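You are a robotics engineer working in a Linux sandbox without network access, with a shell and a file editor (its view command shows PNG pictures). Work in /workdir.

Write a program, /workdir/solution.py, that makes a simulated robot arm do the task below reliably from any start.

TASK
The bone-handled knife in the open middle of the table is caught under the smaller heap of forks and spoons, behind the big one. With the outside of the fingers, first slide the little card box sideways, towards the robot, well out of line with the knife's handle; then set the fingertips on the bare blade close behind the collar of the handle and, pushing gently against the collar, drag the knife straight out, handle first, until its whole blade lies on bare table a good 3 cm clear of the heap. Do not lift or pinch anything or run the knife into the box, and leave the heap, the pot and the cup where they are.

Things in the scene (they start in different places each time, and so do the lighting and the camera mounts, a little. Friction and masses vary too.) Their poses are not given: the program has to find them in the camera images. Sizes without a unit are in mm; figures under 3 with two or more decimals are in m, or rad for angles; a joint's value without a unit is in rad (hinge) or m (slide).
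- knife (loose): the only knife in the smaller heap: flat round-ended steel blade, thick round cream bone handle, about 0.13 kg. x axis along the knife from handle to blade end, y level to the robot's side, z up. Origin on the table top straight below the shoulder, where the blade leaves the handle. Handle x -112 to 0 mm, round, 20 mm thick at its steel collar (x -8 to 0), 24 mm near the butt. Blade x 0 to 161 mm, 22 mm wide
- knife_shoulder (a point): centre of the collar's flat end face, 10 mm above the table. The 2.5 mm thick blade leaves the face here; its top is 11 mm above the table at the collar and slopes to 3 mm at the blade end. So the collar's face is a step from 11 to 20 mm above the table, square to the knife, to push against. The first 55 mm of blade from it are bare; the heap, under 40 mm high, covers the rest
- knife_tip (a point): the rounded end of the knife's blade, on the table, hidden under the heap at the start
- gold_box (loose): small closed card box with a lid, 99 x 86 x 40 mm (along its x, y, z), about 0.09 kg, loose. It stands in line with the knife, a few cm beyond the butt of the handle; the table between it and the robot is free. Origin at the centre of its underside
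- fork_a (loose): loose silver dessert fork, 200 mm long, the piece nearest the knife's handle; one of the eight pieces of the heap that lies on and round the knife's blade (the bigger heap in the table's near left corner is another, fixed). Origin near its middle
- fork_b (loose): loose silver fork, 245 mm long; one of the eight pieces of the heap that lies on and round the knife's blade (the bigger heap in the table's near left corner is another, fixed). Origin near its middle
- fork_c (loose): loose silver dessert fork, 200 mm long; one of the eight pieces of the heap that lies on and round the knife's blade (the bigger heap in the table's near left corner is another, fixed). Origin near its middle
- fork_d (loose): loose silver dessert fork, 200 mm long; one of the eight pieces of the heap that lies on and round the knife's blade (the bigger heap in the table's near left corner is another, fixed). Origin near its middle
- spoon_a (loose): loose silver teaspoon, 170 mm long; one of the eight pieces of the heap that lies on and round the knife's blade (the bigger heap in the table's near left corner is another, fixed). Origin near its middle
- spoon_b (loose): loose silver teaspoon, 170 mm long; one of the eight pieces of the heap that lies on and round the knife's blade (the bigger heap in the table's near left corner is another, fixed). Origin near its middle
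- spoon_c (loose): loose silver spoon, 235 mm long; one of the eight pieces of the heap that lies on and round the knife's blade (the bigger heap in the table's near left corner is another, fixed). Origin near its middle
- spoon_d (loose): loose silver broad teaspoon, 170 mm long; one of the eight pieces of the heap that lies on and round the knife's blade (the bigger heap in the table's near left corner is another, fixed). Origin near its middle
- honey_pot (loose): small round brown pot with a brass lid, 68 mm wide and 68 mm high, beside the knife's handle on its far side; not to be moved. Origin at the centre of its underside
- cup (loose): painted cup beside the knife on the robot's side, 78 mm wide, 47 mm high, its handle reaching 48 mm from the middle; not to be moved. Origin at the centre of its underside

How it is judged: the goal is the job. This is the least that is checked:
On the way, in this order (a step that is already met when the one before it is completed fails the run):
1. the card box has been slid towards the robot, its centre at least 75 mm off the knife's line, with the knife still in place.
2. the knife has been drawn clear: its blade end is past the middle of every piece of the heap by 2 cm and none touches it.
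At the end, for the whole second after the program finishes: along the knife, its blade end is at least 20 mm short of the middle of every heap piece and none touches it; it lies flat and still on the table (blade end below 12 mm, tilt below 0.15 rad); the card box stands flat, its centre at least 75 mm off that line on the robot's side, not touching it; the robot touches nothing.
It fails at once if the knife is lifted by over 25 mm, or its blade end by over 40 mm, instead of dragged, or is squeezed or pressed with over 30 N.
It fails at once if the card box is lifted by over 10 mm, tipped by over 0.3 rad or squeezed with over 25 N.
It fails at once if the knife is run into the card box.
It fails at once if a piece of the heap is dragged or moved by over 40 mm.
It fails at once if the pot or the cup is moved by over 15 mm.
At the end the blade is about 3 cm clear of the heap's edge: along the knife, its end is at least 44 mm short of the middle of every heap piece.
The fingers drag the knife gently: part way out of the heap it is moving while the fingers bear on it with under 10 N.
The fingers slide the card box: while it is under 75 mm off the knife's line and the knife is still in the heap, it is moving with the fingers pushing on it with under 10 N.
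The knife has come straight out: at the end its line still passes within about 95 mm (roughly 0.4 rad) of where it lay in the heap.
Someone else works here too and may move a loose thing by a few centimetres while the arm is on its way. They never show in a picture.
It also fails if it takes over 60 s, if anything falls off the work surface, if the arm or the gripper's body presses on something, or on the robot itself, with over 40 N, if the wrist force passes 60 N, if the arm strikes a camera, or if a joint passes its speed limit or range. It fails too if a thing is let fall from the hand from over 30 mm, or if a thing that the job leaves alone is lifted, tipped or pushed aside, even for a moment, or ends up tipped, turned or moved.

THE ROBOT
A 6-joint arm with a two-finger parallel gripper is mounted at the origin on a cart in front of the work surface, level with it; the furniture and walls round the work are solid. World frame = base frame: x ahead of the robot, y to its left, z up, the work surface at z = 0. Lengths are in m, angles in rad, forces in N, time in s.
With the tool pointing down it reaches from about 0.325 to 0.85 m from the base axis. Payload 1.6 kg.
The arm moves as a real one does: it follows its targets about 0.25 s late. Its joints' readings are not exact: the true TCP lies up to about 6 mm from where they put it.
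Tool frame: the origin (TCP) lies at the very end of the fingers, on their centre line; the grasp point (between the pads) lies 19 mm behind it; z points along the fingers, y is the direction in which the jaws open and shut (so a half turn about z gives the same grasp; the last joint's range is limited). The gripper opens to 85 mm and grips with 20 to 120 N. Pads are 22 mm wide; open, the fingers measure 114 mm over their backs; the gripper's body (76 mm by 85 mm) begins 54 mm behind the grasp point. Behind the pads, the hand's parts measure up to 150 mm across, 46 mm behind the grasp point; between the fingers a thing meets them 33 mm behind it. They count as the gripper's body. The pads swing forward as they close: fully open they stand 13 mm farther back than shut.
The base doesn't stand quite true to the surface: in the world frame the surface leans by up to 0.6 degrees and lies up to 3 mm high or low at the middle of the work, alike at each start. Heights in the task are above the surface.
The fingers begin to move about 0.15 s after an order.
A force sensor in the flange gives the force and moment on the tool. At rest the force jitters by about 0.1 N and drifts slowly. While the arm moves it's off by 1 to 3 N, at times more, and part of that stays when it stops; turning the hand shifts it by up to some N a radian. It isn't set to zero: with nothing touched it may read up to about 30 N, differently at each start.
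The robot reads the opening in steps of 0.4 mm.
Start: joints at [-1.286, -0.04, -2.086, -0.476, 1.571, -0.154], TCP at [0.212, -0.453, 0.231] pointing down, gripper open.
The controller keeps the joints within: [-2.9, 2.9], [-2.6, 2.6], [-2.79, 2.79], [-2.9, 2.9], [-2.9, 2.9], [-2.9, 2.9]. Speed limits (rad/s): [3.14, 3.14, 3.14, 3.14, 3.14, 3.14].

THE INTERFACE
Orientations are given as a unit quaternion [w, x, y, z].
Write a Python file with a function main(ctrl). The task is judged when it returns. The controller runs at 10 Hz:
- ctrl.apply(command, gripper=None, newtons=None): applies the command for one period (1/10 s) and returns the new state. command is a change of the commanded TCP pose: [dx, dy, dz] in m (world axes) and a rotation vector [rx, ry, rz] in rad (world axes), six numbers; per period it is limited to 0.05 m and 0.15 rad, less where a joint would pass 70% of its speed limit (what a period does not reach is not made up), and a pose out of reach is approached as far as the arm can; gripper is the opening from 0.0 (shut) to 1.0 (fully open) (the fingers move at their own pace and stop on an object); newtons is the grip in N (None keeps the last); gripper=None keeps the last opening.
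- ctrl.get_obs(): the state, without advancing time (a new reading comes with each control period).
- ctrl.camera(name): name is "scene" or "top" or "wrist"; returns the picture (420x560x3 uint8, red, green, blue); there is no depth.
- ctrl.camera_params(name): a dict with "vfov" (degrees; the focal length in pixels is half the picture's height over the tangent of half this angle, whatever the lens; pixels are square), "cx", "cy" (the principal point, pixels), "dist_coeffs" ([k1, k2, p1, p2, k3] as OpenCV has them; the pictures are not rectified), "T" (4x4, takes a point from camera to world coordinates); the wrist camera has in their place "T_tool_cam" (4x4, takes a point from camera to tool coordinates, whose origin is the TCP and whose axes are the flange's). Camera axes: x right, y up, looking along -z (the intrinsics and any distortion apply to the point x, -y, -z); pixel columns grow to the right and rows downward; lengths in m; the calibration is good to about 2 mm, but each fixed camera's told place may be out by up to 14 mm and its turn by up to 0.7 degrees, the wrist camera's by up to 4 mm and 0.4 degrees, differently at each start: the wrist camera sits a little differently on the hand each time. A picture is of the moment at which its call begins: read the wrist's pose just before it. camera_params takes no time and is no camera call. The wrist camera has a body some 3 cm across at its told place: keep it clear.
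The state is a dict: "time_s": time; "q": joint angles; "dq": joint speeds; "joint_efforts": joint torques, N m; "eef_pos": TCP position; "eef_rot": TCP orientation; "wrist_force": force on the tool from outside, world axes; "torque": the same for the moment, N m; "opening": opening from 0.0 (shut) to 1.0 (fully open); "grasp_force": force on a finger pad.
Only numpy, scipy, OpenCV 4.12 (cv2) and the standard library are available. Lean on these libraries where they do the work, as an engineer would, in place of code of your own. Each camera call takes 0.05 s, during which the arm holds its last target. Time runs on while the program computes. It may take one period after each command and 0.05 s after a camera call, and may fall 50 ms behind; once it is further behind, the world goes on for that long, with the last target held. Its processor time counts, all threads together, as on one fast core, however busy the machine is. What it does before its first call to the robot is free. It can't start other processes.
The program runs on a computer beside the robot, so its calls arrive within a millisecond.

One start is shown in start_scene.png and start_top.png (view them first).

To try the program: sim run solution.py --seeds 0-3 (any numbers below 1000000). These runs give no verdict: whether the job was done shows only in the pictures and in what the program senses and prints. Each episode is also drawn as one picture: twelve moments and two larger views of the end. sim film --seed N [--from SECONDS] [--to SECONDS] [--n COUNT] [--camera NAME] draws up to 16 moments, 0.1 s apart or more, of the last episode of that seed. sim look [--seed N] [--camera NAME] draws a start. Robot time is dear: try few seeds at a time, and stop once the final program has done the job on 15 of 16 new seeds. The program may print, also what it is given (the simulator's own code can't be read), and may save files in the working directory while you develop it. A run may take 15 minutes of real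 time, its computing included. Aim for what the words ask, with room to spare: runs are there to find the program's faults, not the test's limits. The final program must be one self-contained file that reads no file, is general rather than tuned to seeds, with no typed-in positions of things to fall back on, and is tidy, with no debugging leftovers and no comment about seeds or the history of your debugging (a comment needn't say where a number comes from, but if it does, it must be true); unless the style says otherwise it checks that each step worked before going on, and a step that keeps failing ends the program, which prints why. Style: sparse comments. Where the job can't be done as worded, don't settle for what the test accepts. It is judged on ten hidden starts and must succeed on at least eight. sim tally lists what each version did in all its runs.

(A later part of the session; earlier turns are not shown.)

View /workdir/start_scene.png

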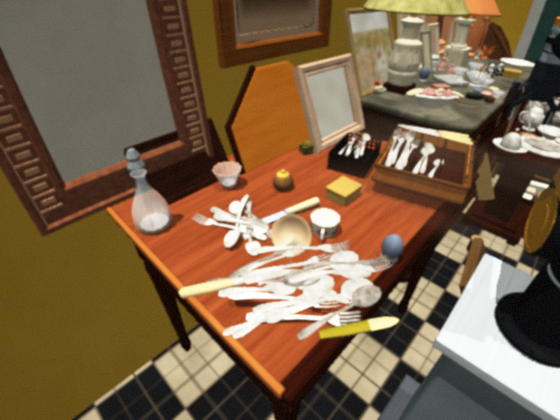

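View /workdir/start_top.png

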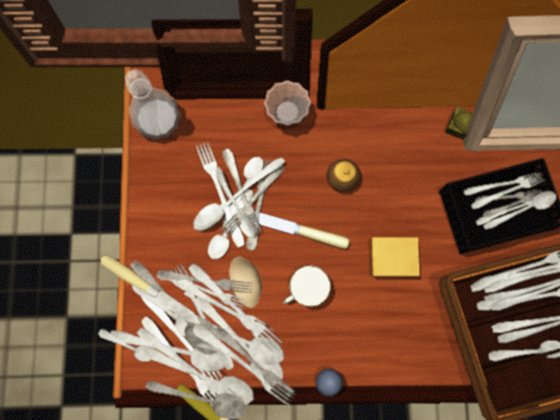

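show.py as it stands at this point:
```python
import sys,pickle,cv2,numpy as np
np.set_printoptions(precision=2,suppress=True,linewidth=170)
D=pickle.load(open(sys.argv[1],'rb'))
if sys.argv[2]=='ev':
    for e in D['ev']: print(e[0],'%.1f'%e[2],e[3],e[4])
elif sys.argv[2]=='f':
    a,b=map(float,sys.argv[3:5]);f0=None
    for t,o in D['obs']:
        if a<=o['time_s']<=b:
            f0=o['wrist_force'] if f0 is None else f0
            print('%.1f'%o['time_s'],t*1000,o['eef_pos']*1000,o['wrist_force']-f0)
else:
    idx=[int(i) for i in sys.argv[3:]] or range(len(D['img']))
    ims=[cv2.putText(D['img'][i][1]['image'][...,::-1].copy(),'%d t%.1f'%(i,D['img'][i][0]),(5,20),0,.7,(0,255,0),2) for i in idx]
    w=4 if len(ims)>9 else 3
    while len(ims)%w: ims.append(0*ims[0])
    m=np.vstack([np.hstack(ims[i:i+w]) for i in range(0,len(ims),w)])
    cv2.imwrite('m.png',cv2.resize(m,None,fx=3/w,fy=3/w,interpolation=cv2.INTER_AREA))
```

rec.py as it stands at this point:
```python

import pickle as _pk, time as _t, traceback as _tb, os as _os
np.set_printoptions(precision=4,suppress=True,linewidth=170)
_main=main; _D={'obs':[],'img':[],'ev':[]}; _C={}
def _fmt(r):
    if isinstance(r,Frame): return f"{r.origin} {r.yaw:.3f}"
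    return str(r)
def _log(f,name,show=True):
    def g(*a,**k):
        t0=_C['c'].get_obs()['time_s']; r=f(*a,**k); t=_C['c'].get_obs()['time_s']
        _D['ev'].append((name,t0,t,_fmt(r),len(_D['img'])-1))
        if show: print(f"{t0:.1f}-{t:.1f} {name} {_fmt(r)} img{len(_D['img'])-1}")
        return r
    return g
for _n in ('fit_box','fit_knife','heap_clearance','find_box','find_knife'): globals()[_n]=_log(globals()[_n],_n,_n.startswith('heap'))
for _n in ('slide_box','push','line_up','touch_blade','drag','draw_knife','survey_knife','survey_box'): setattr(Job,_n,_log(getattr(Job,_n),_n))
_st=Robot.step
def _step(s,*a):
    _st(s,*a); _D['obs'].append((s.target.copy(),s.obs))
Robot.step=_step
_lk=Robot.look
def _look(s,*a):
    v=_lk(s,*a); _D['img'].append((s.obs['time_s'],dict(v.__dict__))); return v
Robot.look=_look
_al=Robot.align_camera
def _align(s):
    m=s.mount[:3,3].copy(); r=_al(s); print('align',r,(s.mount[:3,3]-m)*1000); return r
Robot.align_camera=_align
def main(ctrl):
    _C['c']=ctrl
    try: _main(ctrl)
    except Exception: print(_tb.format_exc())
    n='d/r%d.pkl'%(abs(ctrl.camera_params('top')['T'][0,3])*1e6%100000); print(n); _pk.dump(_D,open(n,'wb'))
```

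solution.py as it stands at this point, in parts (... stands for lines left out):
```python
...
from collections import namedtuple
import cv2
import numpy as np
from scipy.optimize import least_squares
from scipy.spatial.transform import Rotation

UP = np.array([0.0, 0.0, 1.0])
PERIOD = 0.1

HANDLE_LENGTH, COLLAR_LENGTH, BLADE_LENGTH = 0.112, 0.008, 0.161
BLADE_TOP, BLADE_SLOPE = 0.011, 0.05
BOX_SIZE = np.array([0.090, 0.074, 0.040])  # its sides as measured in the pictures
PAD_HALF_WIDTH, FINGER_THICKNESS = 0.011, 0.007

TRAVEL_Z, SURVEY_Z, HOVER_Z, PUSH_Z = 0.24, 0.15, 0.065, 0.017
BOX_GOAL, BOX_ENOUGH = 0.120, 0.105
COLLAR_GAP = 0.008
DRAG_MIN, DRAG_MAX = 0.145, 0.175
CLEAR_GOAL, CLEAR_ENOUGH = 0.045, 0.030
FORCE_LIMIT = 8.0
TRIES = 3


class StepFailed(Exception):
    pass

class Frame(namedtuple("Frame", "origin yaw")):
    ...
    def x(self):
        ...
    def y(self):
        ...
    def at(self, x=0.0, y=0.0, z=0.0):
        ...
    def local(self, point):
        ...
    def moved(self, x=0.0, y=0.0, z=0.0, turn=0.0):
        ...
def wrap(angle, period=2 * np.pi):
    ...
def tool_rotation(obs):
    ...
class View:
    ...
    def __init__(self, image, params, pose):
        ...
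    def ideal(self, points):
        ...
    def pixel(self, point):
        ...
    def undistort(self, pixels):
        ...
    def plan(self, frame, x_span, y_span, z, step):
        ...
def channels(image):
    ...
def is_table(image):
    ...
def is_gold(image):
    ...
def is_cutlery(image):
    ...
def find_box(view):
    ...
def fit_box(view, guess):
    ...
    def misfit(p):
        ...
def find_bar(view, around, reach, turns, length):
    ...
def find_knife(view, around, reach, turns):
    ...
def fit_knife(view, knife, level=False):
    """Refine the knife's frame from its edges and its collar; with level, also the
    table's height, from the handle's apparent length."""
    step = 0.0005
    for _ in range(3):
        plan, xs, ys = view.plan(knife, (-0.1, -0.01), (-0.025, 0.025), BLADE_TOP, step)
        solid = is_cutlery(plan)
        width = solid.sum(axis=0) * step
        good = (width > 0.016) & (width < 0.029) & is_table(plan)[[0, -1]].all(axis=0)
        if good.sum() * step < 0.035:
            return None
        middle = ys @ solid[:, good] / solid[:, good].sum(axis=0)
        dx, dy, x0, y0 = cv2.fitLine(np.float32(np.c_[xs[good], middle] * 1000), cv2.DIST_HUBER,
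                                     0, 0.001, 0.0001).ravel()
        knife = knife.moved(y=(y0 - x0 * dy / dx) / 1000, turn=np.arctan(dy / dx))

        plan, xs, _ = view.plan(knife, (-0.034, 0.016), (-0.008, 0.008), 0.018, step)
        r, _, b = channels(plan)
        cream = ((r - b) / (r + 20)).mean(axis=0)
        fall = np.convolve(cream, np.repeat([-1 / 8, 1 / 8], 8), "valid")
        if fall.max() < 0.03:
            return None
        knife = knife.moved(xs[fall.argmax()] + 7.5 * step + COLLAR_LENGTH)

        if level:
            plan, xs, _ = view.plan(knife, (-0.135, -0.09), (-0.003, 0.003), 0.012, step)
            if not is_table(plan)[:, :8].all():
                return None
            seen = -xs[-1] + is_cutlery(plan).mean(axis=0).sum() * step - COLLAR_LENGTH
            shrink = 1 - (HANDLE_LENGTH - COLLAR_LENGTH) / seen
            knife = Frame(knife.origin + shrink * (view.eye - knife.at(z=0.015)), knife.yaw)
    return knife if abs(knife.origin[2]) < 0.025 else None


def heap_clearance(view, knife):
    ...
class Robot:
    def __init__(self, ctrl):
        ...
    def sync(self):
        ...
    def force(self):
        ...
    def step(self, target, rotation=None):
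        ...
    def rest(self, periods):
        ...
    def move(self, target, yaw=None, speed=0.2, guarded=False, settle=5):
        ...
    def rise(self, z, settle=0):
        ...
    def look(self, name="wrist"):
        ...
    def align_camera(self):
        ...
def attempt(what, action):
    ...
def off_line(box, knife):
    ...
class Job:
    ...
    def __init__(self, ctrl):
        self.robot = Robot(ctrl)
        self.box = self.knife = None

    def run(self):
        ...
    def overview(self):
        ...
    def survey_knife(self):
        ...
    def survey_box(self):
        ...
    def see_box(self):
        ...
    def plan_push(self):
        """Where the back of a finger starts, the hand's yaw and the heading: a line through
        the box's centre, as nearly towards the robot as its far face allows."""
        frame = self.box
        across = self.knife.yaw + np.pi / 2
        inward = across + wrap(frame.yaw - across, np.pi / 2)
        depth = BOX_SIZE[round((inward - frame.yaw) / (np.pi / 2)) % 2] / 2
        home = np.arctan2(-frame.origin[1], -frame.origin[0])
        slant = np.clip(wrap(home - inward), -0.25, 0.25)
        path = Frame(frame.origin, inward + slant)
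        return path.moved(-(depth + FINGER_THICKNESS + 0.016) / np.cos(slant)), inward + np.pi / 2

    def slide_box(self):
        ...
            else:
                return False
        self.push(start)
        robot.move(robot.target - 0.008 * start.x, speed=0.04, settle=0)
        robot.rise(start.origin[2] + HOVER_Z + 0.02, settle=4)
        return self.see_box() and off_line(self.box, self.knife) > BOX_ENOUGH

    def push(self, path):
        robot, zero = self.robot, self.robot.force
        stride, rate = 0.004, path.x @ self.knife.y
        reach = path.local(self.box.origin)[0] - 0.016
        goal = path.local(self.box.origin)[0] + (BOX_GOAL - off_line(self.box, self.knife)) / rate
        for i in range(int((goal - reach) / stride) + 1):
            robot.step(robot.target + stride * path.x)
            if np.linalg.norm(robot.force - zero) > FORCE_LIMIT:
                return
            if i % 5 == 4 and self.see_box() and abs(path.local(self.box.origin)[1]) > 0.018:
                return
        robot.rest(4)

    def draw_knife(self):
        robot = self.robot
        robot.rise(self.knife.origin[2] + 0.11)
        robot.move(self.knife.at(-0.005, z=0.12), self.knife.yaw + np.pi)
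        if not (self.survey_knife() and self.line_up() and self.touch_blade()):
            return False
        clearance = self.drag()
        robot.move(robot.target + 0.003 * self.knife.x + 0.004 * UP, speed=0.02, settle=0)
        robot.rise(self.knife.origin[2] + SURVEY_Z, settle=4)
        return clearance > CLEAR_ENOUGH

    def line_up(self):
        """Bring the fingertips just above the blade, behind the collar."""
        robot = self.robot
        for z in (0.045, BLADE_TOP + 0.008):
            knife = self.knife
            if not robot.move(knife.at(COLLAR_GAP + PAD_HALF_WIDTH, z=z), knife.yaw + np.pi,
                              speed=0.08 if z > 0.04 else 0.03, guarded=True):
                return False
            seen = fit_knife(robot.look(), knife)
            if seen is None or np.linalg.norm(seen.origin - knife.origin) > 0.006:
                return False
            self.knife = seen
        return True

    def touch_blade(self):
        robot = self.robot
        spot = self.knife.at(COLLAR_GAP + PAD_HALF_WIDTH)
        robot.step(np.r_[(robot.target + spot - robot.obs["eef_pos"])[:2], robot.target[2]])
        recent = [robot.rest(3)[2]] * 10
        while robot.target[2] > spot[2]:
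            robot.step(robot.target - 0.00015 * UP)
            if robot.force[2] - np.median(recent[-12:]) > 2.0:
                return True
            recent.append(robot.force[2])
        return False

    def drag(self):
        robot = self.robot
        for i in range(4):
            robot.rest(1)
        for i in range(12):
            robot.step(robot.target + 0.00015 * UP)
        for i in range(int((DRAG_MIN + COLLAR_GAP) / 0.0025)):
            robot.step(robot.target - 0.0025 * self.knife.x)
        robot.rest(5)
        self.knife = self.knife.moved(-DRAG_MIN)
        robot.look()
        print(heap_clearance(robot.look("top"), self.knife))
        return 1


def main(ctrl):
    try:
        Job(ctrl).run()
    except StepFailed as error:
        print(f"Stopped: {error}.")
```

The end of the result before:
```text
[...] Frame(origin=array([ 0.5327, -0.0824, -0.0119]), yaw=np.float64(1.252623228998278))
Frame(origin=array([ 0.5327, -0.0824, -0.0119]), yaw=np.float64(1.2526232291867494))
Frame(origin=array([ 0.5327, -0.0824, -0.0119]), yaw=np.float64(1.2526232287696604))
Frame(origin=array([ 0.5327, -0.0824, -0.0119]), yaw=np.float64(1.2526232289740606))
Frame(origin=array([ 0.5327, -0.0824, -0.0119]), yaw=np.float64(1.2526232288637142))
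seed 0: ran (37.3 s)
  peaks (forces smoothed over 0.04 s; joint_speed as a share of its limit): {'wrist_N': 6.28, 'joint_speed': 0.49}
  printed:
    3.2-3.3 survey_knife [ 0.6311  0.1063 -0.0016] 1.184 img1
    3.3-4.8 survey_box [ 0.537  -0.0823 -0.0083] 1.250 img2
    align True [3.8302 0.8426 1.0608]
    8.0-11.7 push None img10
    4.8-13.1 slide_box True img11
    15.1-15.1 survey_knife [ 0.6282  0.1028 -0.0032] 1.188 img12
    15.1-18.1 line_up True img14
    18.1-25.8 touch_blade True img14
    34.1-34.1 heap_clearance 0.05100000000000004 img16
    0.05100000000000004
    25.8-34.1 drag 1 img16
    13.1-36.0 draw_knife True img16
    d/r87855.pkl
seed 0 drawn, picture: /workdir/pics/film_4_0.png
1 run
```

```bash
cd /workdir; python3 show.py d/r87855.pkl ev; python3 show.py d/r87855.pkl f 7 12.5;  python3 show.py d/r87855.pkl f 24 35; python3 show.py d/r87855.pkl im 2 3 4 5 7 10 11 12 13 14 15 16
```

View /workdir/m.png

View /workdir/pics/film_4_0.png

```text
find_box 0.1 [ 0.5406 -0.087   0.    ] 1.230 0
find_knife 0.1 [0.6402 0.0993 0.    ] 1.152 0
find_knife 3.3 [0.6327 0.107  0.    ] 1.152 1
fit_knife 3.3 [ 0.6311  0.1063 -0.0016] 1.184 1
survey_knife 3.3 [ 0.6311  0.1063 -0.0016] 1.184 1
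find_box 4.8 [ 0.5362 -0.0834  0.    ] 1.249 2
fit_box 4.8 [ 0.537  -0.0823 -0.0083] 1.250 2
survey_box 4.8 [ 0.537  -0.0823 -0.0083] 1.250 2
fit_box 6.5 [ 0.5326 -0.0823 -0.0121] 1.254 3
fit_box 8.0 [ 0.5326 -0.0826 -0.0096] 1.254 4
fit_box 8.6 [ 0.5287 -0.0823 -0.0084] 1.262 5
fit_box 9.1 [ 0.5097 -0.0794 -0.0079] 1.262 6
fit_box 9.7 [ 0.49   -0.0763 -0.0079] 1.262 7
fit_box 10.2 [ 0.4702 -0.0733 -0.0079] 1.262 8
fit_box 10.8 [ 0.4505 -0.0702 -0.008 ] 1.262 9
fit_box 11.3 [ 0.4307 -0.0672 -0.008 ] 1.262 10
push 11.7 None 10
fit_box 13.1 [ 0.4204 -0.0649 -0.0131] 1.262 11
slide_box 13.1 True 11
find_knife 15.1 [ 0.6285  0.1052 -0.0016] 1.184 12
fit_knife 15.1 [ 0.6282  0.1028 -0.0032] 1.188 12
survey_knife 15.1 [ 0.6282  0.1028 -0.0032] 1.188 12
fit_knife 16.6 [ 0.6278  0.1027 -0.0032] 1.188 13
fit_knife 18.1 [ 0.6275  0.1026 -0.0032] 1.190 14
line_up 18.1 True 14
touch_blade 25.8 True 14
heap_clearance 34.1 0.05100000000000004 16
drag 34.1 1 16
draw_knife 36.0 True 16
7.0 [594.58 -91.56  27.14] [597.12 -89.95  42.97] [0. 0. 0.]
7.2 [593.96 -91.58  20.07] [596.27 -90.23  36.39] [0.04 0.52 0.02]
7.2 [593.42 -91.59  13.87] [595.43 -90.67  29.5 ] [-0.14  0.31 -1.64]
7.3 [593.01 -91.6    9.04] [594.69 -90.95  22.79] [ 0.59  0.68 -0.08]
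7.5 [592.74 -91.6    5.98] [594.06 -91.11  16.77] [ 0.3   0.46 -0.93]
7.5 [592.65 -91.6    4.93] [593.56 -91.2   11.91] [ 0.27  1.   -0.64]
7.7 [592.65 -91.6    4.93] [593.23 -91.24   8.57] [ 0.08  0.31 -0.76]
7.8 [592.65 -91.6    4.93] [593.07 -91.26   6.7 ] [-0.02  0.81 -1.08]
7.8 [592.65 -91.6    4.93] [593.02 -91.28   5.77] [ 0.28  0.54 -0.73]
8.0 [592.65 -91.6    4.93] [592.98 -91.29   5.31] [ 0.4   0.75 -0.68]
8.1 [588.7  -90.99   4.93] [592.84 -91.28   5.02] [ 0.86  1.13 -0.16]
8.2 [584.74 -90.38   4.93] [591.22 -90.98   4.01] [ 0.16  0.43 -0.36]
8.3 [580.79 -89.77   4.93] [588.28 -90.48   3.12] [ 0.49  0.38 -0.86]
8.4 [576.84 -89.16   4.93] [585.34 -90.06   3.61] [ 0.11  0.24 -0.7 ]
8.5 [572.88 -88.55   4.93] [581.91 -89.55   4.06] [ 1.03  0.87 -1.15]
8.7 [568.93 -87.94   4.93] [576.81 -88.78   4.5 ] [ 0.44 -0.38 -1.37]
8.8 [564.98 -87.33   4.93] [573.65 -88.31   4.68] [ 0.94  0.71 -1.37]
8.8 [561.02 -86.71   4.93] [570.17 -87.78   4.75] [ 0.29  0.73 -1.36]
8.9 [557.07 -86.1    4.93] [566.47 -87.21   4.78] [-0.7  -0.07 -1.1 ]
9.1 [553.12 -85.49   4.93] [562.63 -86.62   4.8 ] [-0.14 -0.21 -1.38]
9.2 [549.16 -84.88   4.93] [557.23 -85.78   4.81] [ 0.61 -0.02 -1.04]
9.3 [545.21 -84.27   4.93] [553.97 -85.31   4.83] [ 0.69  0.17 -1.15]
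9.4 [541.26 -83.66   4.93] [550.45 -84.76   4.83] [ 0.25  0.16 -1.06]
9.5 [537.31 -83.05   4.93] [546.71 -84.18   4.82] [ 0.39  0.48 -1.54]
9.6 [533.35 -82.44   4.93] [542.87 -83.59   4.82] [ 0.83 -0.12 -0.38]
9.8 [529.4  -81.83   4.93] [537.46 -82.75   4.81] [ 0.26 -0.24 -1.15]
9.8 [525.45 -81.22   4.93] [534.21 -82.25   4.84] [ 0.93  0.55 -0.37]
9.9 [521.49 -80.6    4.93] [530.68 -81.71   4.83] [ 0.44  0.36 -0.88]
10.1 [517.54 -79.99   4.93] [526.95 -81.13   4.82] [ 0.23  1.12 -1.33]
10.2 [513.59 -79.38   4.93] [523.1  -80.53   4.81] [ 0.95  0.95 -1.24]
10.3 [509.63 -78.77   4.93] [517.69 -79.69   4.81] [ 0.76  0.06 -0.65]
10.4 [505.68 -78.16   4.93] [514.44 -79.2    4.83] [ 0.37  0.93 -1.02]
10.5 [501.73 -77.55   4.93] [510.92 -78.65   4.83] [ 0.54  0.6  -0.61]
10.6 [497.77 -76.94   4.93] [507.18 -78.07   4.82] [ 1.13  0.28 -0.51]
10.7 [493.82 -76.33   4.93] [503.34 -77.48   4.81] [ 1.17  0.44 -0.51]
10.8 [489.87 -75.72   4.93] [497.92 -76.64   4.81] [ 0.19  0.46 -1.17]
10.9 [485.92 -75.11   4.93] [494.68 -76.14   4.83] [ 0.98  0.31 -1.48]
11.1 [481.96 -74.49   4.93] [491.15 -75.6    4.82] [ 1.03  0.48 -1.08]
11.2 [478.01 -73.88   4.93] [487.42 -75.02   4.81] [ 0.08  0.44 -1.69]
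11.2 [474.06 -73.27   4.93] [483.57 -74.42   4.81] [ 0.26  0.4  -1.1 ]
11.4 [474.06 -73.27   4.93] [478.26 -73.59   4.79] [ 0.22  0.27 -0.76]
11.5 [474.06 -73.27   4.93] [476.26 -73.28   4.8 ] [ 0.2   0.63 -1.79]
11.6 [474.06 -73.27   4.93] [475.25 -73.13   4.82] [ 0.22  0.6  -0.99]
11.7 [474.06 -73.27   4.93] [474.75 -73.05   4.82] [ 0.48  0.4  -1.32]
11.8 [476.03 -73.58   4.93] [474.56 -73.02   4.82] [ 1.01  0.6  -0.8 ]
11.9 [479.99 -74.19   4.93] [474.6  -73.03   4.84] [ 0.46  0.51 -1.37]
12.0 [481.96 -74.49   4.93] [476.66 -73.7    5.63] [ 0.15  0.16 -1.06]
12.1 [481.96 -74.49   9.49] [479.   -74.45   5.88] [-0.15  0.28 -1.25]
12.2 [481.96 -74.49  21.93] [479.85 -74.58   6.1 ] [ 0.01  0.63 -1.39]
12.3 [481.96 -74.49  38.93] [480.47 -75.05  11.04] [-0.41  0.99 -2.12]
12.4 [481.96 -74.49  55.93] [481.17 -75.77  21.26] [-0.8   0.97 -2.24]
12.5 [481.96 -74.49  68.38] [481.82 -75.84  34.65] [ 0.22  1.28 -1.16]
24.0 [634.24 119.91   7.57] [634.47 120.2    7.81] [0. 0. 0.]
24.1 [634.24 119.91   7.42] [634.47 120.2    7.66] [ 0.49 -0.02 -0.05]
24.2 [634.24 119.91   7.27] [634.47 120.2    7.51] [0.78 0.02 0.17]
24.3 [634.24 119.91   7.12] [634.47 120.2    7.36] [ 0.84 -0.2   0.07]
24.4 [634.24 119.91   6.97] [634.47 120.2    7.21] [ 0.65 -0.25  0.12]
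24.5 [634.24 119.91   6.82] [634.47 120.2    7.06] [ 0.4  -0.3   0.17]
24.6 [634.24 119.91   6.67] [634.47 120.2    6.91] [0.61 0.31 0.43]
24.7 [634.24 119.91   6.52] [634.47 120.2    6.76] [0.1  0.31 0.01]
24.8 [634.24 119.91   6.37] [634.47 120.2    6.61] [0.31 1.   0.48]
24.9 [634.24 119.91   6.22] [634.47 120.2    6.46] [0.24 0.2  0.37]
25.0 [634.24 119.91   6.07] [634.47 120.23   6.31] [0.02 0.29 0.32]
25.1 [634.24 119.91   5.92] [634.47 120.23   6.16] [ 0.05 -0.08  0.27]
25.2 [634.24 119.91   5.77] [634.47 120.23   6.01] [0.33 0.3  0.22]
25.3 [634.24 119.91   5.62] [634.47 120.23   5.86] [0.33 0.16 0.22]
25.4 [634.24 119.91   5.47] [634.47 120.23   5.71] [ 0.44 -0.1   0.19]
25.5 [634.24 119.91   5.32] [634.48 120.23   5.58] [0.26 0.55 0.45]
25.6 [634.24 119.91   5.17] [634.53 120.22   5.5 ] [ 0.03 -0.16  1.08]
25.7 [634.24 119.91   5.02] [634.59 120.19   5.42] [-0.28 -0.04  2.1 ]
25.8 [634.24 119.91   4.87] [634.65 120.17   5.35] [-0.91  0.05  2.61]
25.9 [634.24 119.91   4.87] [634.71 120.15   5.29] [-1.11  0.44  3.87]
26.0 [634.24 119.91   4.87] [634.76 120.13   5.26] [-0.94  0.23  4.56]
26.1 [634.24 119.91   4.87] [634.79 120.12   5.22] [-1.38 -0.03  5.72]
26.2 [634.24 119.91   4.87] [634.8  120.12   5.2 ] [-1.77 -0.19  5.72]
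26.3 [634.24 119.91   5.02] [634.8  120.12   5.19] [-1.37  0.11  5.63]
26.4 [634.24 119.91   5.17] [634.8  120.12   5.19] [-1.59  0.12  6.09]
26.5 [634.24 119.91   5.32] [634.8  120.12   5.19] [-1.6   0.05  6.18]
26.6 [634.24 119.91   5.47] [634.8  120.12   5.19] [-1.68 -0.21  5.85]
26.7 [634.24 119.91   5.62] [634.8  120.12   5.19] [-1.38  0.13  5.91]
26.8 [634.24 119.91   5.77] [634.8  120.12   5.19] [-1.55 -0.36  5.73]
26.9 [634.24 119.91   5.92] [634.8  120.12   5.2 ] [-1.72 -0.43  6.07]
27.0 [634.24 119.91   6.07] [634.8  120.12   5.19] [-1.75  0.26  6.06]
27.1 [634.24 119.91   6.22] [634.8  120.12   5.19] [-1.5  -0.01  5.93]
27.2 [634.24 119.91   6.37] [634.79 120.12   5.19] [-1.6  -0.36  6.12]
27.3 [634.24 119.91   6.52] [634.77 120.12   5.17] [-0.93 -0.01  6.32]
27.4 [634.24 119.91   6.67] [634.77 120.12   5.16] [-0.9  -0.11  6.63]
27.5 [633.31 117.58   6.67] [634.75 120.12   5.19] [-0.68  0.45  5.68]
27.6 [632.38 115.26   6.67] [634.8  119.93   5.43] [0.45 1.55 1.93]
27.7 [631.45 112.94   6.67] [633.92 118.42   5.49] [0.8  0.73 0.85]
27.8 [630.52 110.62   6.67] [632.66 116.37   5.51] [0.45 0.88 0.81]
27.9 [629.6  108.3    6.67] [631.69 114.02   5.72] [0.46 0.31 0.15]
28.0 [628.67 105.98   6.67] [630.89 111.68   6.03] [0.34 0.5  0.27]
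28.1 [627.74 103.66   6.67] [630.04 109.46   6.24] [1.08 0.63 0.29]
28.2 [626.81 101.34   6.67] [629.16 107.15   6.37] [ 0.27  0.68 -0.81]
28.3 [625.88  99.01   6.67] [628.27 104.84   6.45] [0.55 1.23 0.06]
28.4 [624.95  96.69   6.67] [627.36 102.52   6.5 ] [0.69 0.75 0.3 ]
28.5 [624.02  94.37   6.67] [626.45 100.2    6.53] [ 0.4   0.15 -0.08]
28.6 [623.1   92.05   6.67] [625.53  97.87   6.54] [ 1.1   0.98 -0.6 ]
28.7 [622.17  89.73   6.67] [624.6   95.55   6.55] [0.79 0.88 0.14]
28.8 [621.24  87.41   6.67] [623.68  93.23   6.55] [ 0.67  0.79 -0.03]
28.9 [620.31  85.09   6.67] [622.75  90.91   6.56] [0.41 0.08 0.25]
29.0 [619.38  82.77   6.67] [621.82  88.59   6.56] [1.28 0.43 0.3 ]
29.1 [618.45  80.45   6.67] [620.89  86.27   6.56] [0.64 0.33 0.2 ]
29.2 [617.52  78.12   6.67] [619.97  83.95   6.56] [0.61 0.11 0.06]
29.3 [616.6   75.8    6.67] [619.04  81.62   6.56] [ 0.56  0.56 -0.29]
29.4 [615.67  73.48   6.67] [618.11  79.3    6.56] [ 0.37  0.45 -0.17]
29.5 [614.74  71.16   6.67] [617.18  76.97   6.56] [0.27 1.3  0.19]
29.6 [613.81  68.84   6.67] [616.26  74.63   6.56] [ 0.17  0.69 -0.76]
29.7 [612.88  66.52   6.67] [615.32  72.31   6.56] [ 1.27  0.55 -1.  ]
29.8 [611.95  64.2    6.67] [614.4   69.99   6.56] [0.27 1.17 0.16]
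29.9 [611.02  61.88   6.67] [613.47  67.67   6.56] [ 0.4   1.22 -0.72]
30.0 [610.1   59.56   6.67] [612.54  65.35   6.56] [ 0.64  0.79 -0.58]
30.1 [609.17  57.23   6.67] [611.61  63.03   6.56] [0.44 0.31 0.41]
30.2 [608.24  54.91   6.67] [610.68  60.71   6.56] [ 0.51  0.74 -0.32]
30.3 [607.31  52.59   6.67] [609.75  58.39   6.56] [ 1.08  0.52 -0.24]
30.4 [606.38  50.27   6.67] [608.83  56.07   6.56] [ 1.03  0.7  -0.13]
30.5 [605.45  47.95   6.67] [607.9   53.74   6.56] [ 0.94  0.84 -0.19]
30.6 [604.52  45.63   6.67] [606.97  51.42   6.56] [0.99 0.42 0.35]
30.7 [603.6   43.31   6.67] [606.04  49.1    6.56] [0.58 1.02 0.17]
30.8 [602.67  40.99   6.67] [605.11  46.78   6.56] [ 0.51  0.66 -0.23]
30.9 [601.74  38.66   6.67] [604.18  44.46   6.56] [0.5  0.47 0.24]
31.0 [600.81  36.34   6.67] [603.25  42.14   6.56] [0.6  0.4  0.17]
31.1 [599.88  34.02   6.67] [602.33  39.82   6.56] [0.33 0.81 0.63]
31.2 [598.95  31.7    6.67] [601.4   37.5    6.56] [ 0.83  0.85 -0.12]
31.3 [598.02  29.38   6.67] [600.47  35.18   6.56] [ 0.64  1.01 -0.06]
31.4 [597.1   27.06   6.67] [599.54  32.85   6.56] [ 0.59  0.65 -0.01]
31.5 [596.17  24.74   6.67] [598.61  30.53   6.56] [0.3  0.77 0.1 ]
31.6 [595.24  22.42   6.67] [597.68  28.21   6.56] [ 0.44  0.28 -0.07]
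31.7 [594.31  20.1    6.67] [596.75  25.89   6.56] [ 0.96  0.9  -0.15]
31.8 [593.38  17.77   6.67] [595.83  23.57   6.56] [0.7  0.23 0.33]
31.9 [592.45  15.45   6.67] [594.9   21.25   6.56] [ 0.73  0.47 -0.55]
32.0 [591.52  13.13   6.67] [593.97  18.93   6.56] [ 0.71  0.98 -0.21]
32.1 [590.6   10.81   6.67] [593.04  16.61   6.56] [ 0.62  0.71 -0.37]
32.2 [589.67   8.49   6.67] [592.11  14.29   6.56] [ 0.52  0.74 -0.16]
32.3 [588.74   6.17   6.67] [591.18  11.97   6.56] [ 1.22  0.68 -0.11]
32.4 [587.81   3.85   6.67] [590.25   9.64   6.56] [ 0.66  1.36 -0.28]
32.5 [586.88   1.53   6.67] [589.33   7.32   6.56] [ 0.31  1.33 -0.02]
32.6 [585.95  -0.8    6.67] [588.4    5.     6.56] [ 0.37 -0.04  0.36]
32.7 [585.03  -3.12   6.67] [587.47   2.68   6.56] [0.96 0.94 0.27]
32.8 [584.1   -5.44   6.67] [586.54   0.36   6.56] [ 0.38  0.53 -0.16]
32.9 [583.17  -7.76   6.67] [585.61  -1.96   6.56] [0.23 0.73 0.18]
33.0 [582.24 -10.08   6.67] [584.68  -4.28   6.56] [0.5  0.74 0.61]
33.1 [581.31 -12.4    6.67] [583.75  -6.6    6.56] [0.49 1.21 0.62]
33.2 [580.38 -14.72   6.67] [582.82  -8.92   6.56] [0.81 0.52 0.14]
33.3 [579.45 -17.04   6.67] [581.9  -11.25   6.56] [ 1.11  0.99 -0.13]
33.4 [578.53 -19.36   6.67] [580.97 -13.57   6.56] [0.7  1.05 0.02]
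33.5 [577.6  -21.69   6.67] [580.04 -15.89   6.56] [0.58 1.25 0.05]
33.6 [577.6  -21.69   6.67] [579.13 -18.15   6.55] [ 1.24  0.08 -0.39]
33.7 [577.6  -21.69   6.67] [578.5  -19.76   6.55] [1.03 0.76 0.25]
33.8 [577.6  -21.69   6.67] [578.16 -20.61   6.56] [1.05 0.63 0.01]
33.9 [577.6  -21.69   6.67] [577.98 -21.     6.56] [0.85 0.31 0.34]
34.0 [577.6  -21.69   6.67] [577.9  -21.19   6.56] [0.85 0.18 0.43]
34.2 [577.88 -20.99   7.67] [577.85 -21.31   6.59] [ 0.64  0.6  -0.07]
34.3 [578.43 -19.6    9.67] [578.05 -21.35   7.08] [ 0.53  0.32 -0.02]
34.4 [578.71 -18.9   10.67] [578.08 -21.33   7.91] [ 1.    0.02 -0.37]
34.5 [578.71 -18.9   12.99] [577.81 -20.95   8.66] [0.61 0.14 0.59]
34.6 [578.71 -18.9   19.79] [577.81 -20.28  10.1 ] [ 0.45  0.16 -0.05]
34.7 [578.71 -18.9   30.61] [578.16 -19.57  13.62] [ 0.22  0.18 -0.26]
34.8 [578.71 -18.9   44.71] [578.49 -19.12  20.04] [ 0.21  0.67 -0.67]
34.9 [578.71 -18.9   61.13] [578.83 -18.87  29.69] [-0.69  0.64 -0.32]
35.0 [578.71 -18.9   78.75] [579.13 -18.77  42.22] [ 0.2  -0.12 -1.27]
```

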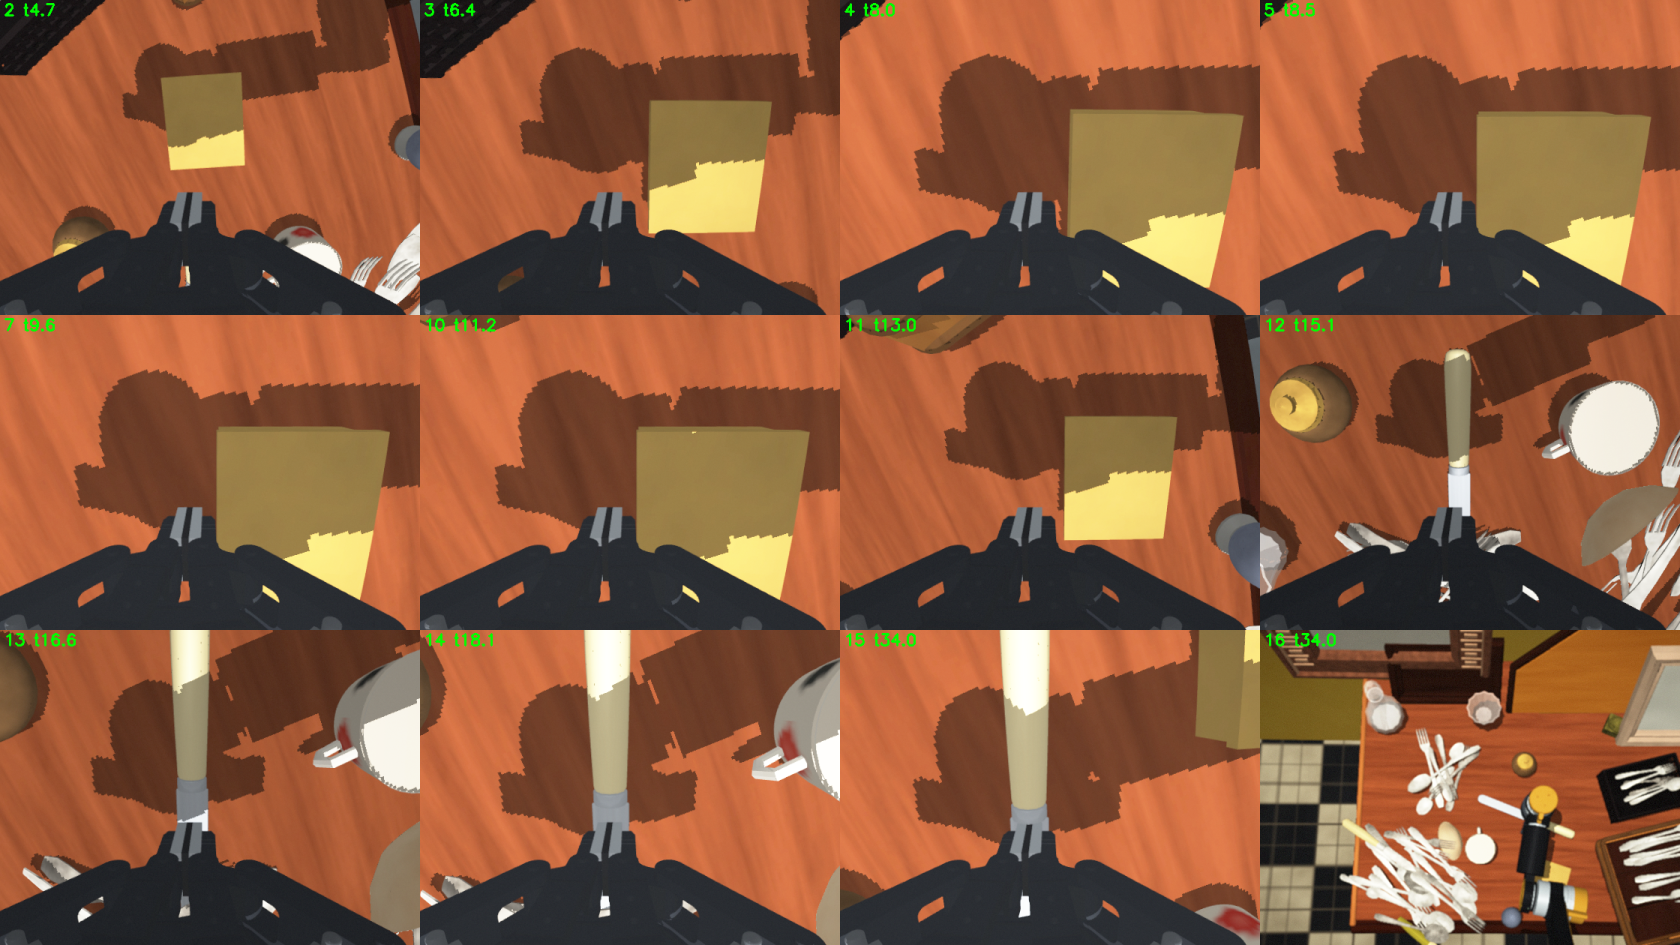

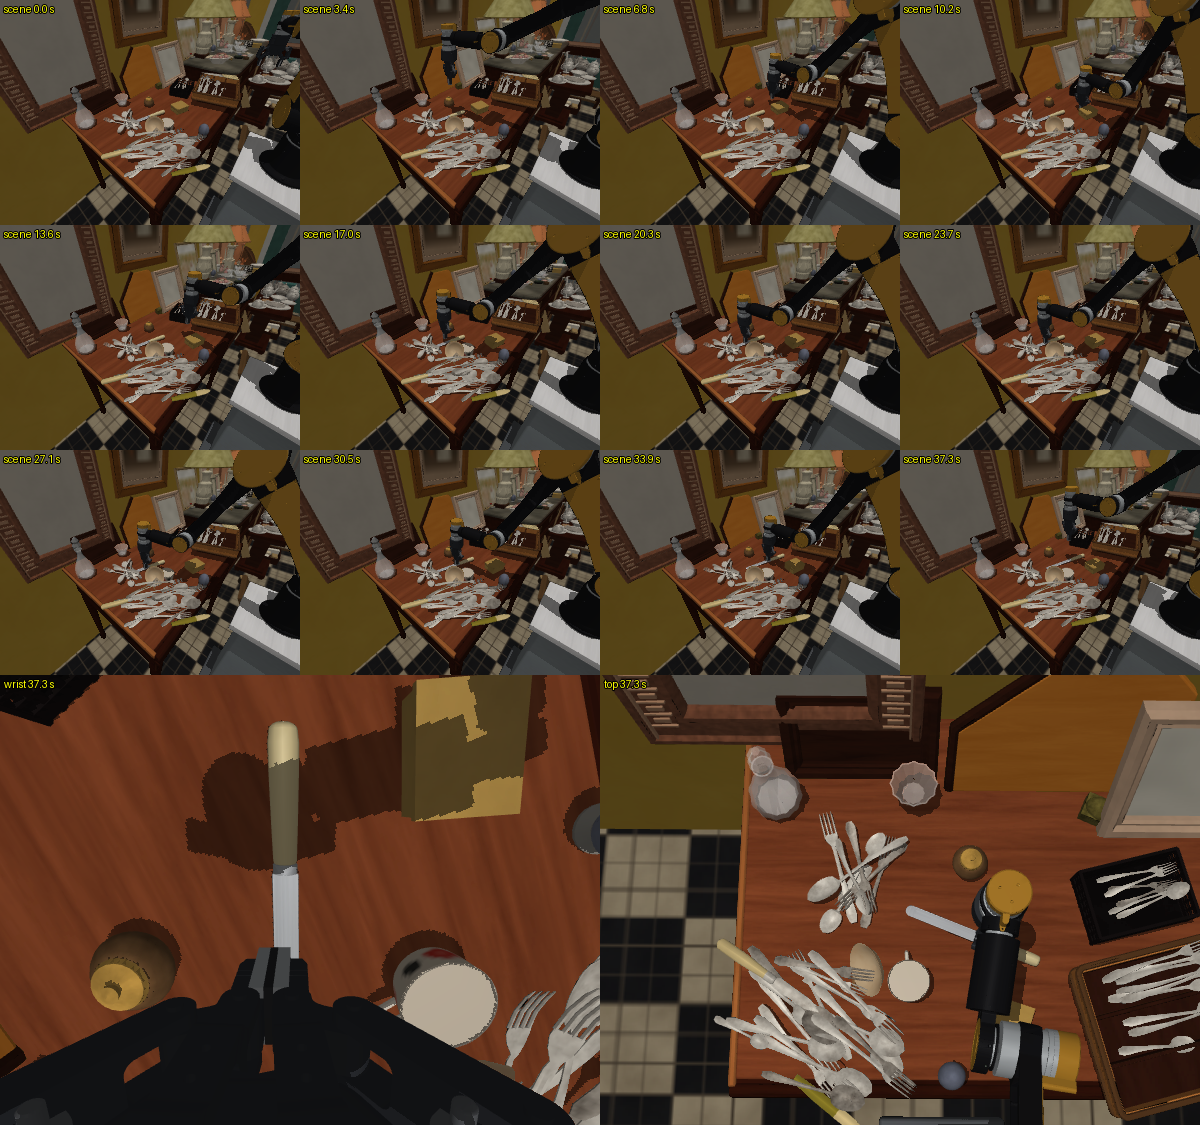

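```bash
cd /workdir; python3 - <<'E'
s=open('solution.py').read()
def R(a,b):
    global s
    assert s.count(a)==1,a
    s=s.replace(a,b)
R('[0.090, 0.074, 0.040]','[0.088, 0.072, 0.040]')
R('BLADE_TOP, BLADE_SLOPE = 0.011, 0.05','BLADE_TOP = 0.011')
R('0.011, 0.007\n','0.011, 0.0145\n')
R('0.065, 0.017','0.065, 0.020')
R('COLLAR_GAP = 0.008','BOX_GAP, COLLAR_GAP = 0.012, 0.008')
R('0.145, 0.175','0.145, 0.170')
R('0.045, 0.030','0.048, 0.035')
R('FORCE_LIMIT = 8.0','BLADE_FORCE, FORCE_LIMIT = 1.2, 8.0')
R('cream = ((r - b) / (r + 20)).mean(axis=0)','cream = np.maximum((r - b) / (r + 20), 0).mean(axis=0)')
R('FINGER_THICKNESS + 0.016','FINGER_THICKNESS + BOX_GAP')
a=s.index('    def push(self, path):'); b=s.index('def main(ctrl)')
s=s[:a]+'''    def push(self, path):
        """Push along the path; stops early if the box resists or slides off the finger."""
        robot, zero, stride = self.robot, self.robot.force, 0.004
        travel = BOX_GAP + (BOX_GOAL - off_line(self.box, self.knife)) / (path.x @ self.knife.y)
        for i in range(int(np.ceil(travel / stride))):
            robot.step(robot.target + stride * path.x)
            if np.linalg.norm(robot.force - zero) > FORCE_LIMIT:
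                return
            if i % 5 == 4 and self.see_box() and abs(path.local(self.box.origin)[1]) > 0.018:
                return
        robot.rest(4)

    def draw_knife(self):
        robot = self.robot
        robot.rise(self.knife.origin[2] + 0.11)
        robot.move(self.knife.at(-0.005, z=0.12), self.knife.yaw + np.pi)
        if not (self.survey_knife() and self.line_up()):
            return False
        self.lay = self.lay or self.knife
        zero = self.touch_blade()
        clear = zero is not None and self.drag_clear(zero)
        robot.move(robot.target + 0.003 * self.knife.x + 0.005 * UP, speed=0.02, settle=1)
        robot.rise(self.knife.origin[2] + SURVEY_Z, settle=4)
        return clear

    def line_up(self):
        """Bring the fingertips just above the blade, behind the collar."""
        robot = self.robot
        for z, speed in ((0.05, 0.08), (BLADE_TOP + 0.008, 0.025)):
            knife = self.knife
            if not robot.move(knife.at(COLLAR_GAP + PAD_HALF_WIDTH, z=z), knife.yaw + np.pi, speed, guarded=True):
                return False
            seen = fit_knife(robot.look(), knife)
            if seen is None or np.linalg.norm(seen.origin - knife.origin) > 0.006:
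                return False
            self.knife = seen
        return True

    def touch_blade(self):
        """Creep down on to the blade (the arm is stiff); returns the force read just before."""
        robot = self.robot
        spot = self.knife.at(COLLAR_GAP + PAD_HALF_WIDTH, z=-0.003)
        robot.step(np.r_[(robot.target + spot - robot.obs["eef_pos"])[:2], robot.target[2]])
        recent = [robot.rest(3)] * 12
        while robot.target[2] > spot[2]:
            robot.step(robot.target - 0.00015 * UP)
            zero = np.median(recent[-15:], axis=0)
            if (robot.force - zero)[2] > 1.5 and (robot.rest(2) - zero)[2] > 1.8:
                height = robot.obs["eef_pos"][2]
                self.knife = self.knife.moved(z=height - BLADE_TOP - self.knife.origin[2])
                robot.step(np.r_[robot.target[:2], height + 0.001])
                return zero
            recent.append(robot.force)
        return None

    def drag_clear(self, zero):
        """Meet the collar with the weight off the blade, then drag until the heap is well behind."""
        line = self.knife
        if not self.drag(line, COLLAR_GAP + 0.004, zero, press=0.0):
            return False
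        wanted = DRAG_MIN - self.drawn()
        for _ in range(TRIES):
            if wanted > 0 and not self.drag(line, wanted, zero, BLADE_FORCE):
                return False
            self.robot.rest(4)
            if not self.knife_follows():
                return False
            clearance = heap_clearance(self.robot.look("top"), self.knife)
            wanted = min(CLEAR_GOAL - clearance, DRAG_MAX - self.drawn())
            if wanted < 0.004:
                break
        return clearance >= CLEAR_ENOUGH

    def drag(self, line, distance, zero, press):
        """Move along the line, keeping the fingertips' load on the blade near press."""
        robot = self.robot
        count = int(np.ceil(distance / 0.0025))
        blade = line.origin[2] + BLADE_TOP
        for i in range(count):
            load = robot.force - zero
            if np.linalg.norm(load) > FORCE_LIMIT:
                return False
            target = robot.target - distance / count * line.x
            excess = load[2] - press if press else max(load[2], 0.0)
            target[2] = np.clip(target[2] + 0.00003 * excess, blade - 0.003, blade + 0.003)
            robot.step(target)
            if i % 10 == 9 and not self.knife_follows():
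                return False
        return True

    def knife_follows(self):
        """Whether the collar is still at the fingertips."""
        robot = self.robot
        tips = np.r_[robot.obs["eef_pos"][:2], self.knife.origin[2]]
        expected = Frame(tips, self.knife.yaw).moved(-PAD_HALF_WIDTH)
        seen = fit_knife(robot.look(), expected)
        self.knife = seen or expected
        return seen and np.abs(expected.local(seen.origin)).max() < 0.009

    def drawn(self):
        return PAD_HALF_WIDTH - self.lay.local(self.robot.target)[0]


'''+s[b:]
R('self.box = self.knife = None','self.box = self.knife = self.lay = None')
open('solution.py','w').write(s)
E
sed -i "s/'drag','draw_knife'/'drag','drag_clear','draw_knife'/" rec.py
cat >> rec.py <<'E'
_tb0=Job.touch_blade
def _t2(s):
    z=s.knife.origin[2]; r=_tb0(s); print('floor est %.1f touch %.1f box %.1f | off line %.0f'%(z*1e3,s.knife.origin[2]*1e3,s.box.origin[2]*1e3,off_line(s.box,s.knife)*1e3)); return r
Job.touch_blade=_t2
_kf=Job.knife_follows
def _k2(s):
    r=_kf(s); print('  follow',r,'tips',(s.knife.local(s.robot.obs['eef_pos'])*1e3).round(1),'drawn',(s.lay.local(s.knife.origin)*1e3).round(1),'turn %.3f'%(s.knife.yaw-s.lay.yaw)); return r
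Job.knife_follows=_k2
E
cat solution.py rec.py > dev.py; sim run dev.py --seeds 1-4
```

```text
seed 1: ran (38.3 s)
  peaks (forces smoothed over 0.04 s; joint_speed as a share of its limit): {'wrist_N': 5.12, 'joint_speed': 0.47}
  printed:
    3.2-3.3 survey_knife [ 0.6412  0.0991 -0.004 ] 1.264 img1
    3.3-4.8 survey_box [ 0.579  -0.1101 -0.0028] 1.529 img2
    align True [3.0215 4.7344 0.8374]
    9.1-13.1 push None img11
    4.8-14.4 slide_box True img12
    16.4-16.4 survey_knife [ 0.6355  0.0972 -0.0028] 1.264 img13
    16.4-19.8 line_up True img15
    19.8-28.1 touch_blade [-1.639  -7.427  -2.6732] img15
    floor est -2.8 touch -5.8 box -6.6 | off line 117
    28.1-28.6 drag True img15
      follow True tips [12.7 -0.1 12.1] drawn [-24.5   0.1  -2.9] turn 0.001
      follow True tips [12.7 -0.  11.6] drawn [-49.3  -0.   -2.9] turn 0.001
      follow True tips [12.7 -0.1 11.4] drawn [-73.9   0.   -2.9] turn 0.004
      follow True tips [12.7 -0.3 11.3] drawn [-98.6   0.2  -2.9] turn 0.005
      follow True tips [12.7 -0.3 11.3] drawn [-123.3    0.3   -2.9] turn 0.005
    28.6-34.5 drag True img20
      follow True tips [12.7 -0.3 11.2] drawn [-146.     0.2   -2.9] turn 0.005
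    35.0-35.0 heap_clearance 0.05500000000000004 img22
    28.1-35.0 drag_clear True img22
    14.4-37.0 draw_knife True img22
    d/r77809.pkl
seed 2: ran (36.6 s)
  peaks (forces smoothed over 0.04 s; joint_speed as a share of its limit): {'wrist_N': 5.35, 'joint_speed': 0.41}
  printed:
    3.2-3.3 survey_knife [ 0.6281  0.1088 -0.0041] 1.595 img1
    3.3-4.8 survey_box [ 0.6429 -0.1007 -0.0032] 1.449 img2
    align True [3.8425 1.2358 1.0643]
    8.0-12.3 push None img11
    4.8-13.7 slide_box True img12
    15.6-15.7 survey_knife [ 0.6269  0.1046 -0.0043] 1.599 img13
    15.7-19.1 line_up True img15
    19.1-26.4 touch_blade [-0.7643 -3.2812 -9.1128] img15
    floor est -4.3 touch -5.8 box -9.5 | off line 124
    26.4-26.9 drag True img15
      follow True tips [13.2  0.2 11.9] drawn [-25.   -0.4  -1.5] turn -0.000
      follow True tips [13.2  0.3 11.5] drawn [-49.8  -0.4  -1.5] turn -0.000
      follow True tips [13.2  0.3 11.4] drawn [-74.4  -0.4  -1.5] turn -0.000
      follow True tips [13.2  0.3 11.3] drawn [-99.1  -0.4  -1.5] turn -0.000
      follow True tips [13.2  0.3 11.4] drawn [-123.8    0.    -1.5] turn -0.000
    26.9-32.8 drag True img20
      follow True tips [13.3  0.1 11.2] drawn [-146.5   -0.5   -1.5] turn 0.003
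    33.3-33.3 heap_clearance 0.05300000000000004 img22
    26.4-33.3 drag_clear True img22
    13.7-35.3 draw_knife True img22
    d/r70844.pkl
seed 3: ran (37.15 s)
  peaks (forces smoothed over 0.04 s; joint_speed as a share of its limit): {'wrist_N': 4.65, 'joint_speed': 0.44}
  printed:
    3.1-3.2 survey_knife [ 0.6033  0.1017 -0.0032] 1.433 img1
    3.2-4.7 survey_box [ 0.564  -0.1098 -0.0026] 1.418 img2
    align True [1.8042 2.0309 0.4999]
    7.8-11.5 push None img10
    4.7-12.8 slide_box True img11
    14.8-14.8 survey_knife [ 0.6007  0.0995 -0.0022] 1.433 img12
    14.8-18.2 line_up True img14
    18.2-26.9 touch_blade [ 3.3735 -0.2217  0.4203] img14
    floor est -2.2 touch -5.8 box -6.3 | off line 121
    26.9-27.4 drag True img14
      follow True tips [13.3  0.4 11.9] drawn [-25.   -0.5  -3.6] turn 0.003
      follow True tips [13.2  0.5 11.5] drawn [-49.8  -0.5  -3.6] turn 0.003
      follow True tips [13.3  0.5 11.3] drawn [-74.4  -0.6  -3.6] turn 0.004
      follow True tips [13.2  0.5 11.3] drawn [-99.1  -0.5  -3.6] turn 0.004
      follow True tips [13.2  0.5 11.3] drawn [-123.8   -0.5   -3.6] turn 0.004
    27.4-33.4 drag True img19
      follow True tips [13.2  0.5 11.2] drawn [-146.5   -0.5   -3.6] turn 0.004
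    33.9-33.9 heap_clearance 0.05300000000000004 img21
    26.9-33.9 drag_clear True img21
    12.8-35.9 draw_knife True img21
    d/r85208.pkl
seed 4: ran (1.45 s)
  peaks (forces smoothed over 0.04 s; joint_speed as a share of its limit): {'wrist_N': 0.01, 'joint_speed': 0.0}
  printed:
    Stopped: could not find the box and the knife from above in 3 tries.
    d/r81685.pkl
seed 1 drawn, picture: /workdir/pics/film_8_1.png
seed 2 drawn, picture: /workdir/pics/film_8_2.png
seed 3 drawn, picture: /workdir/pics/film_8_3.png
4 run
```

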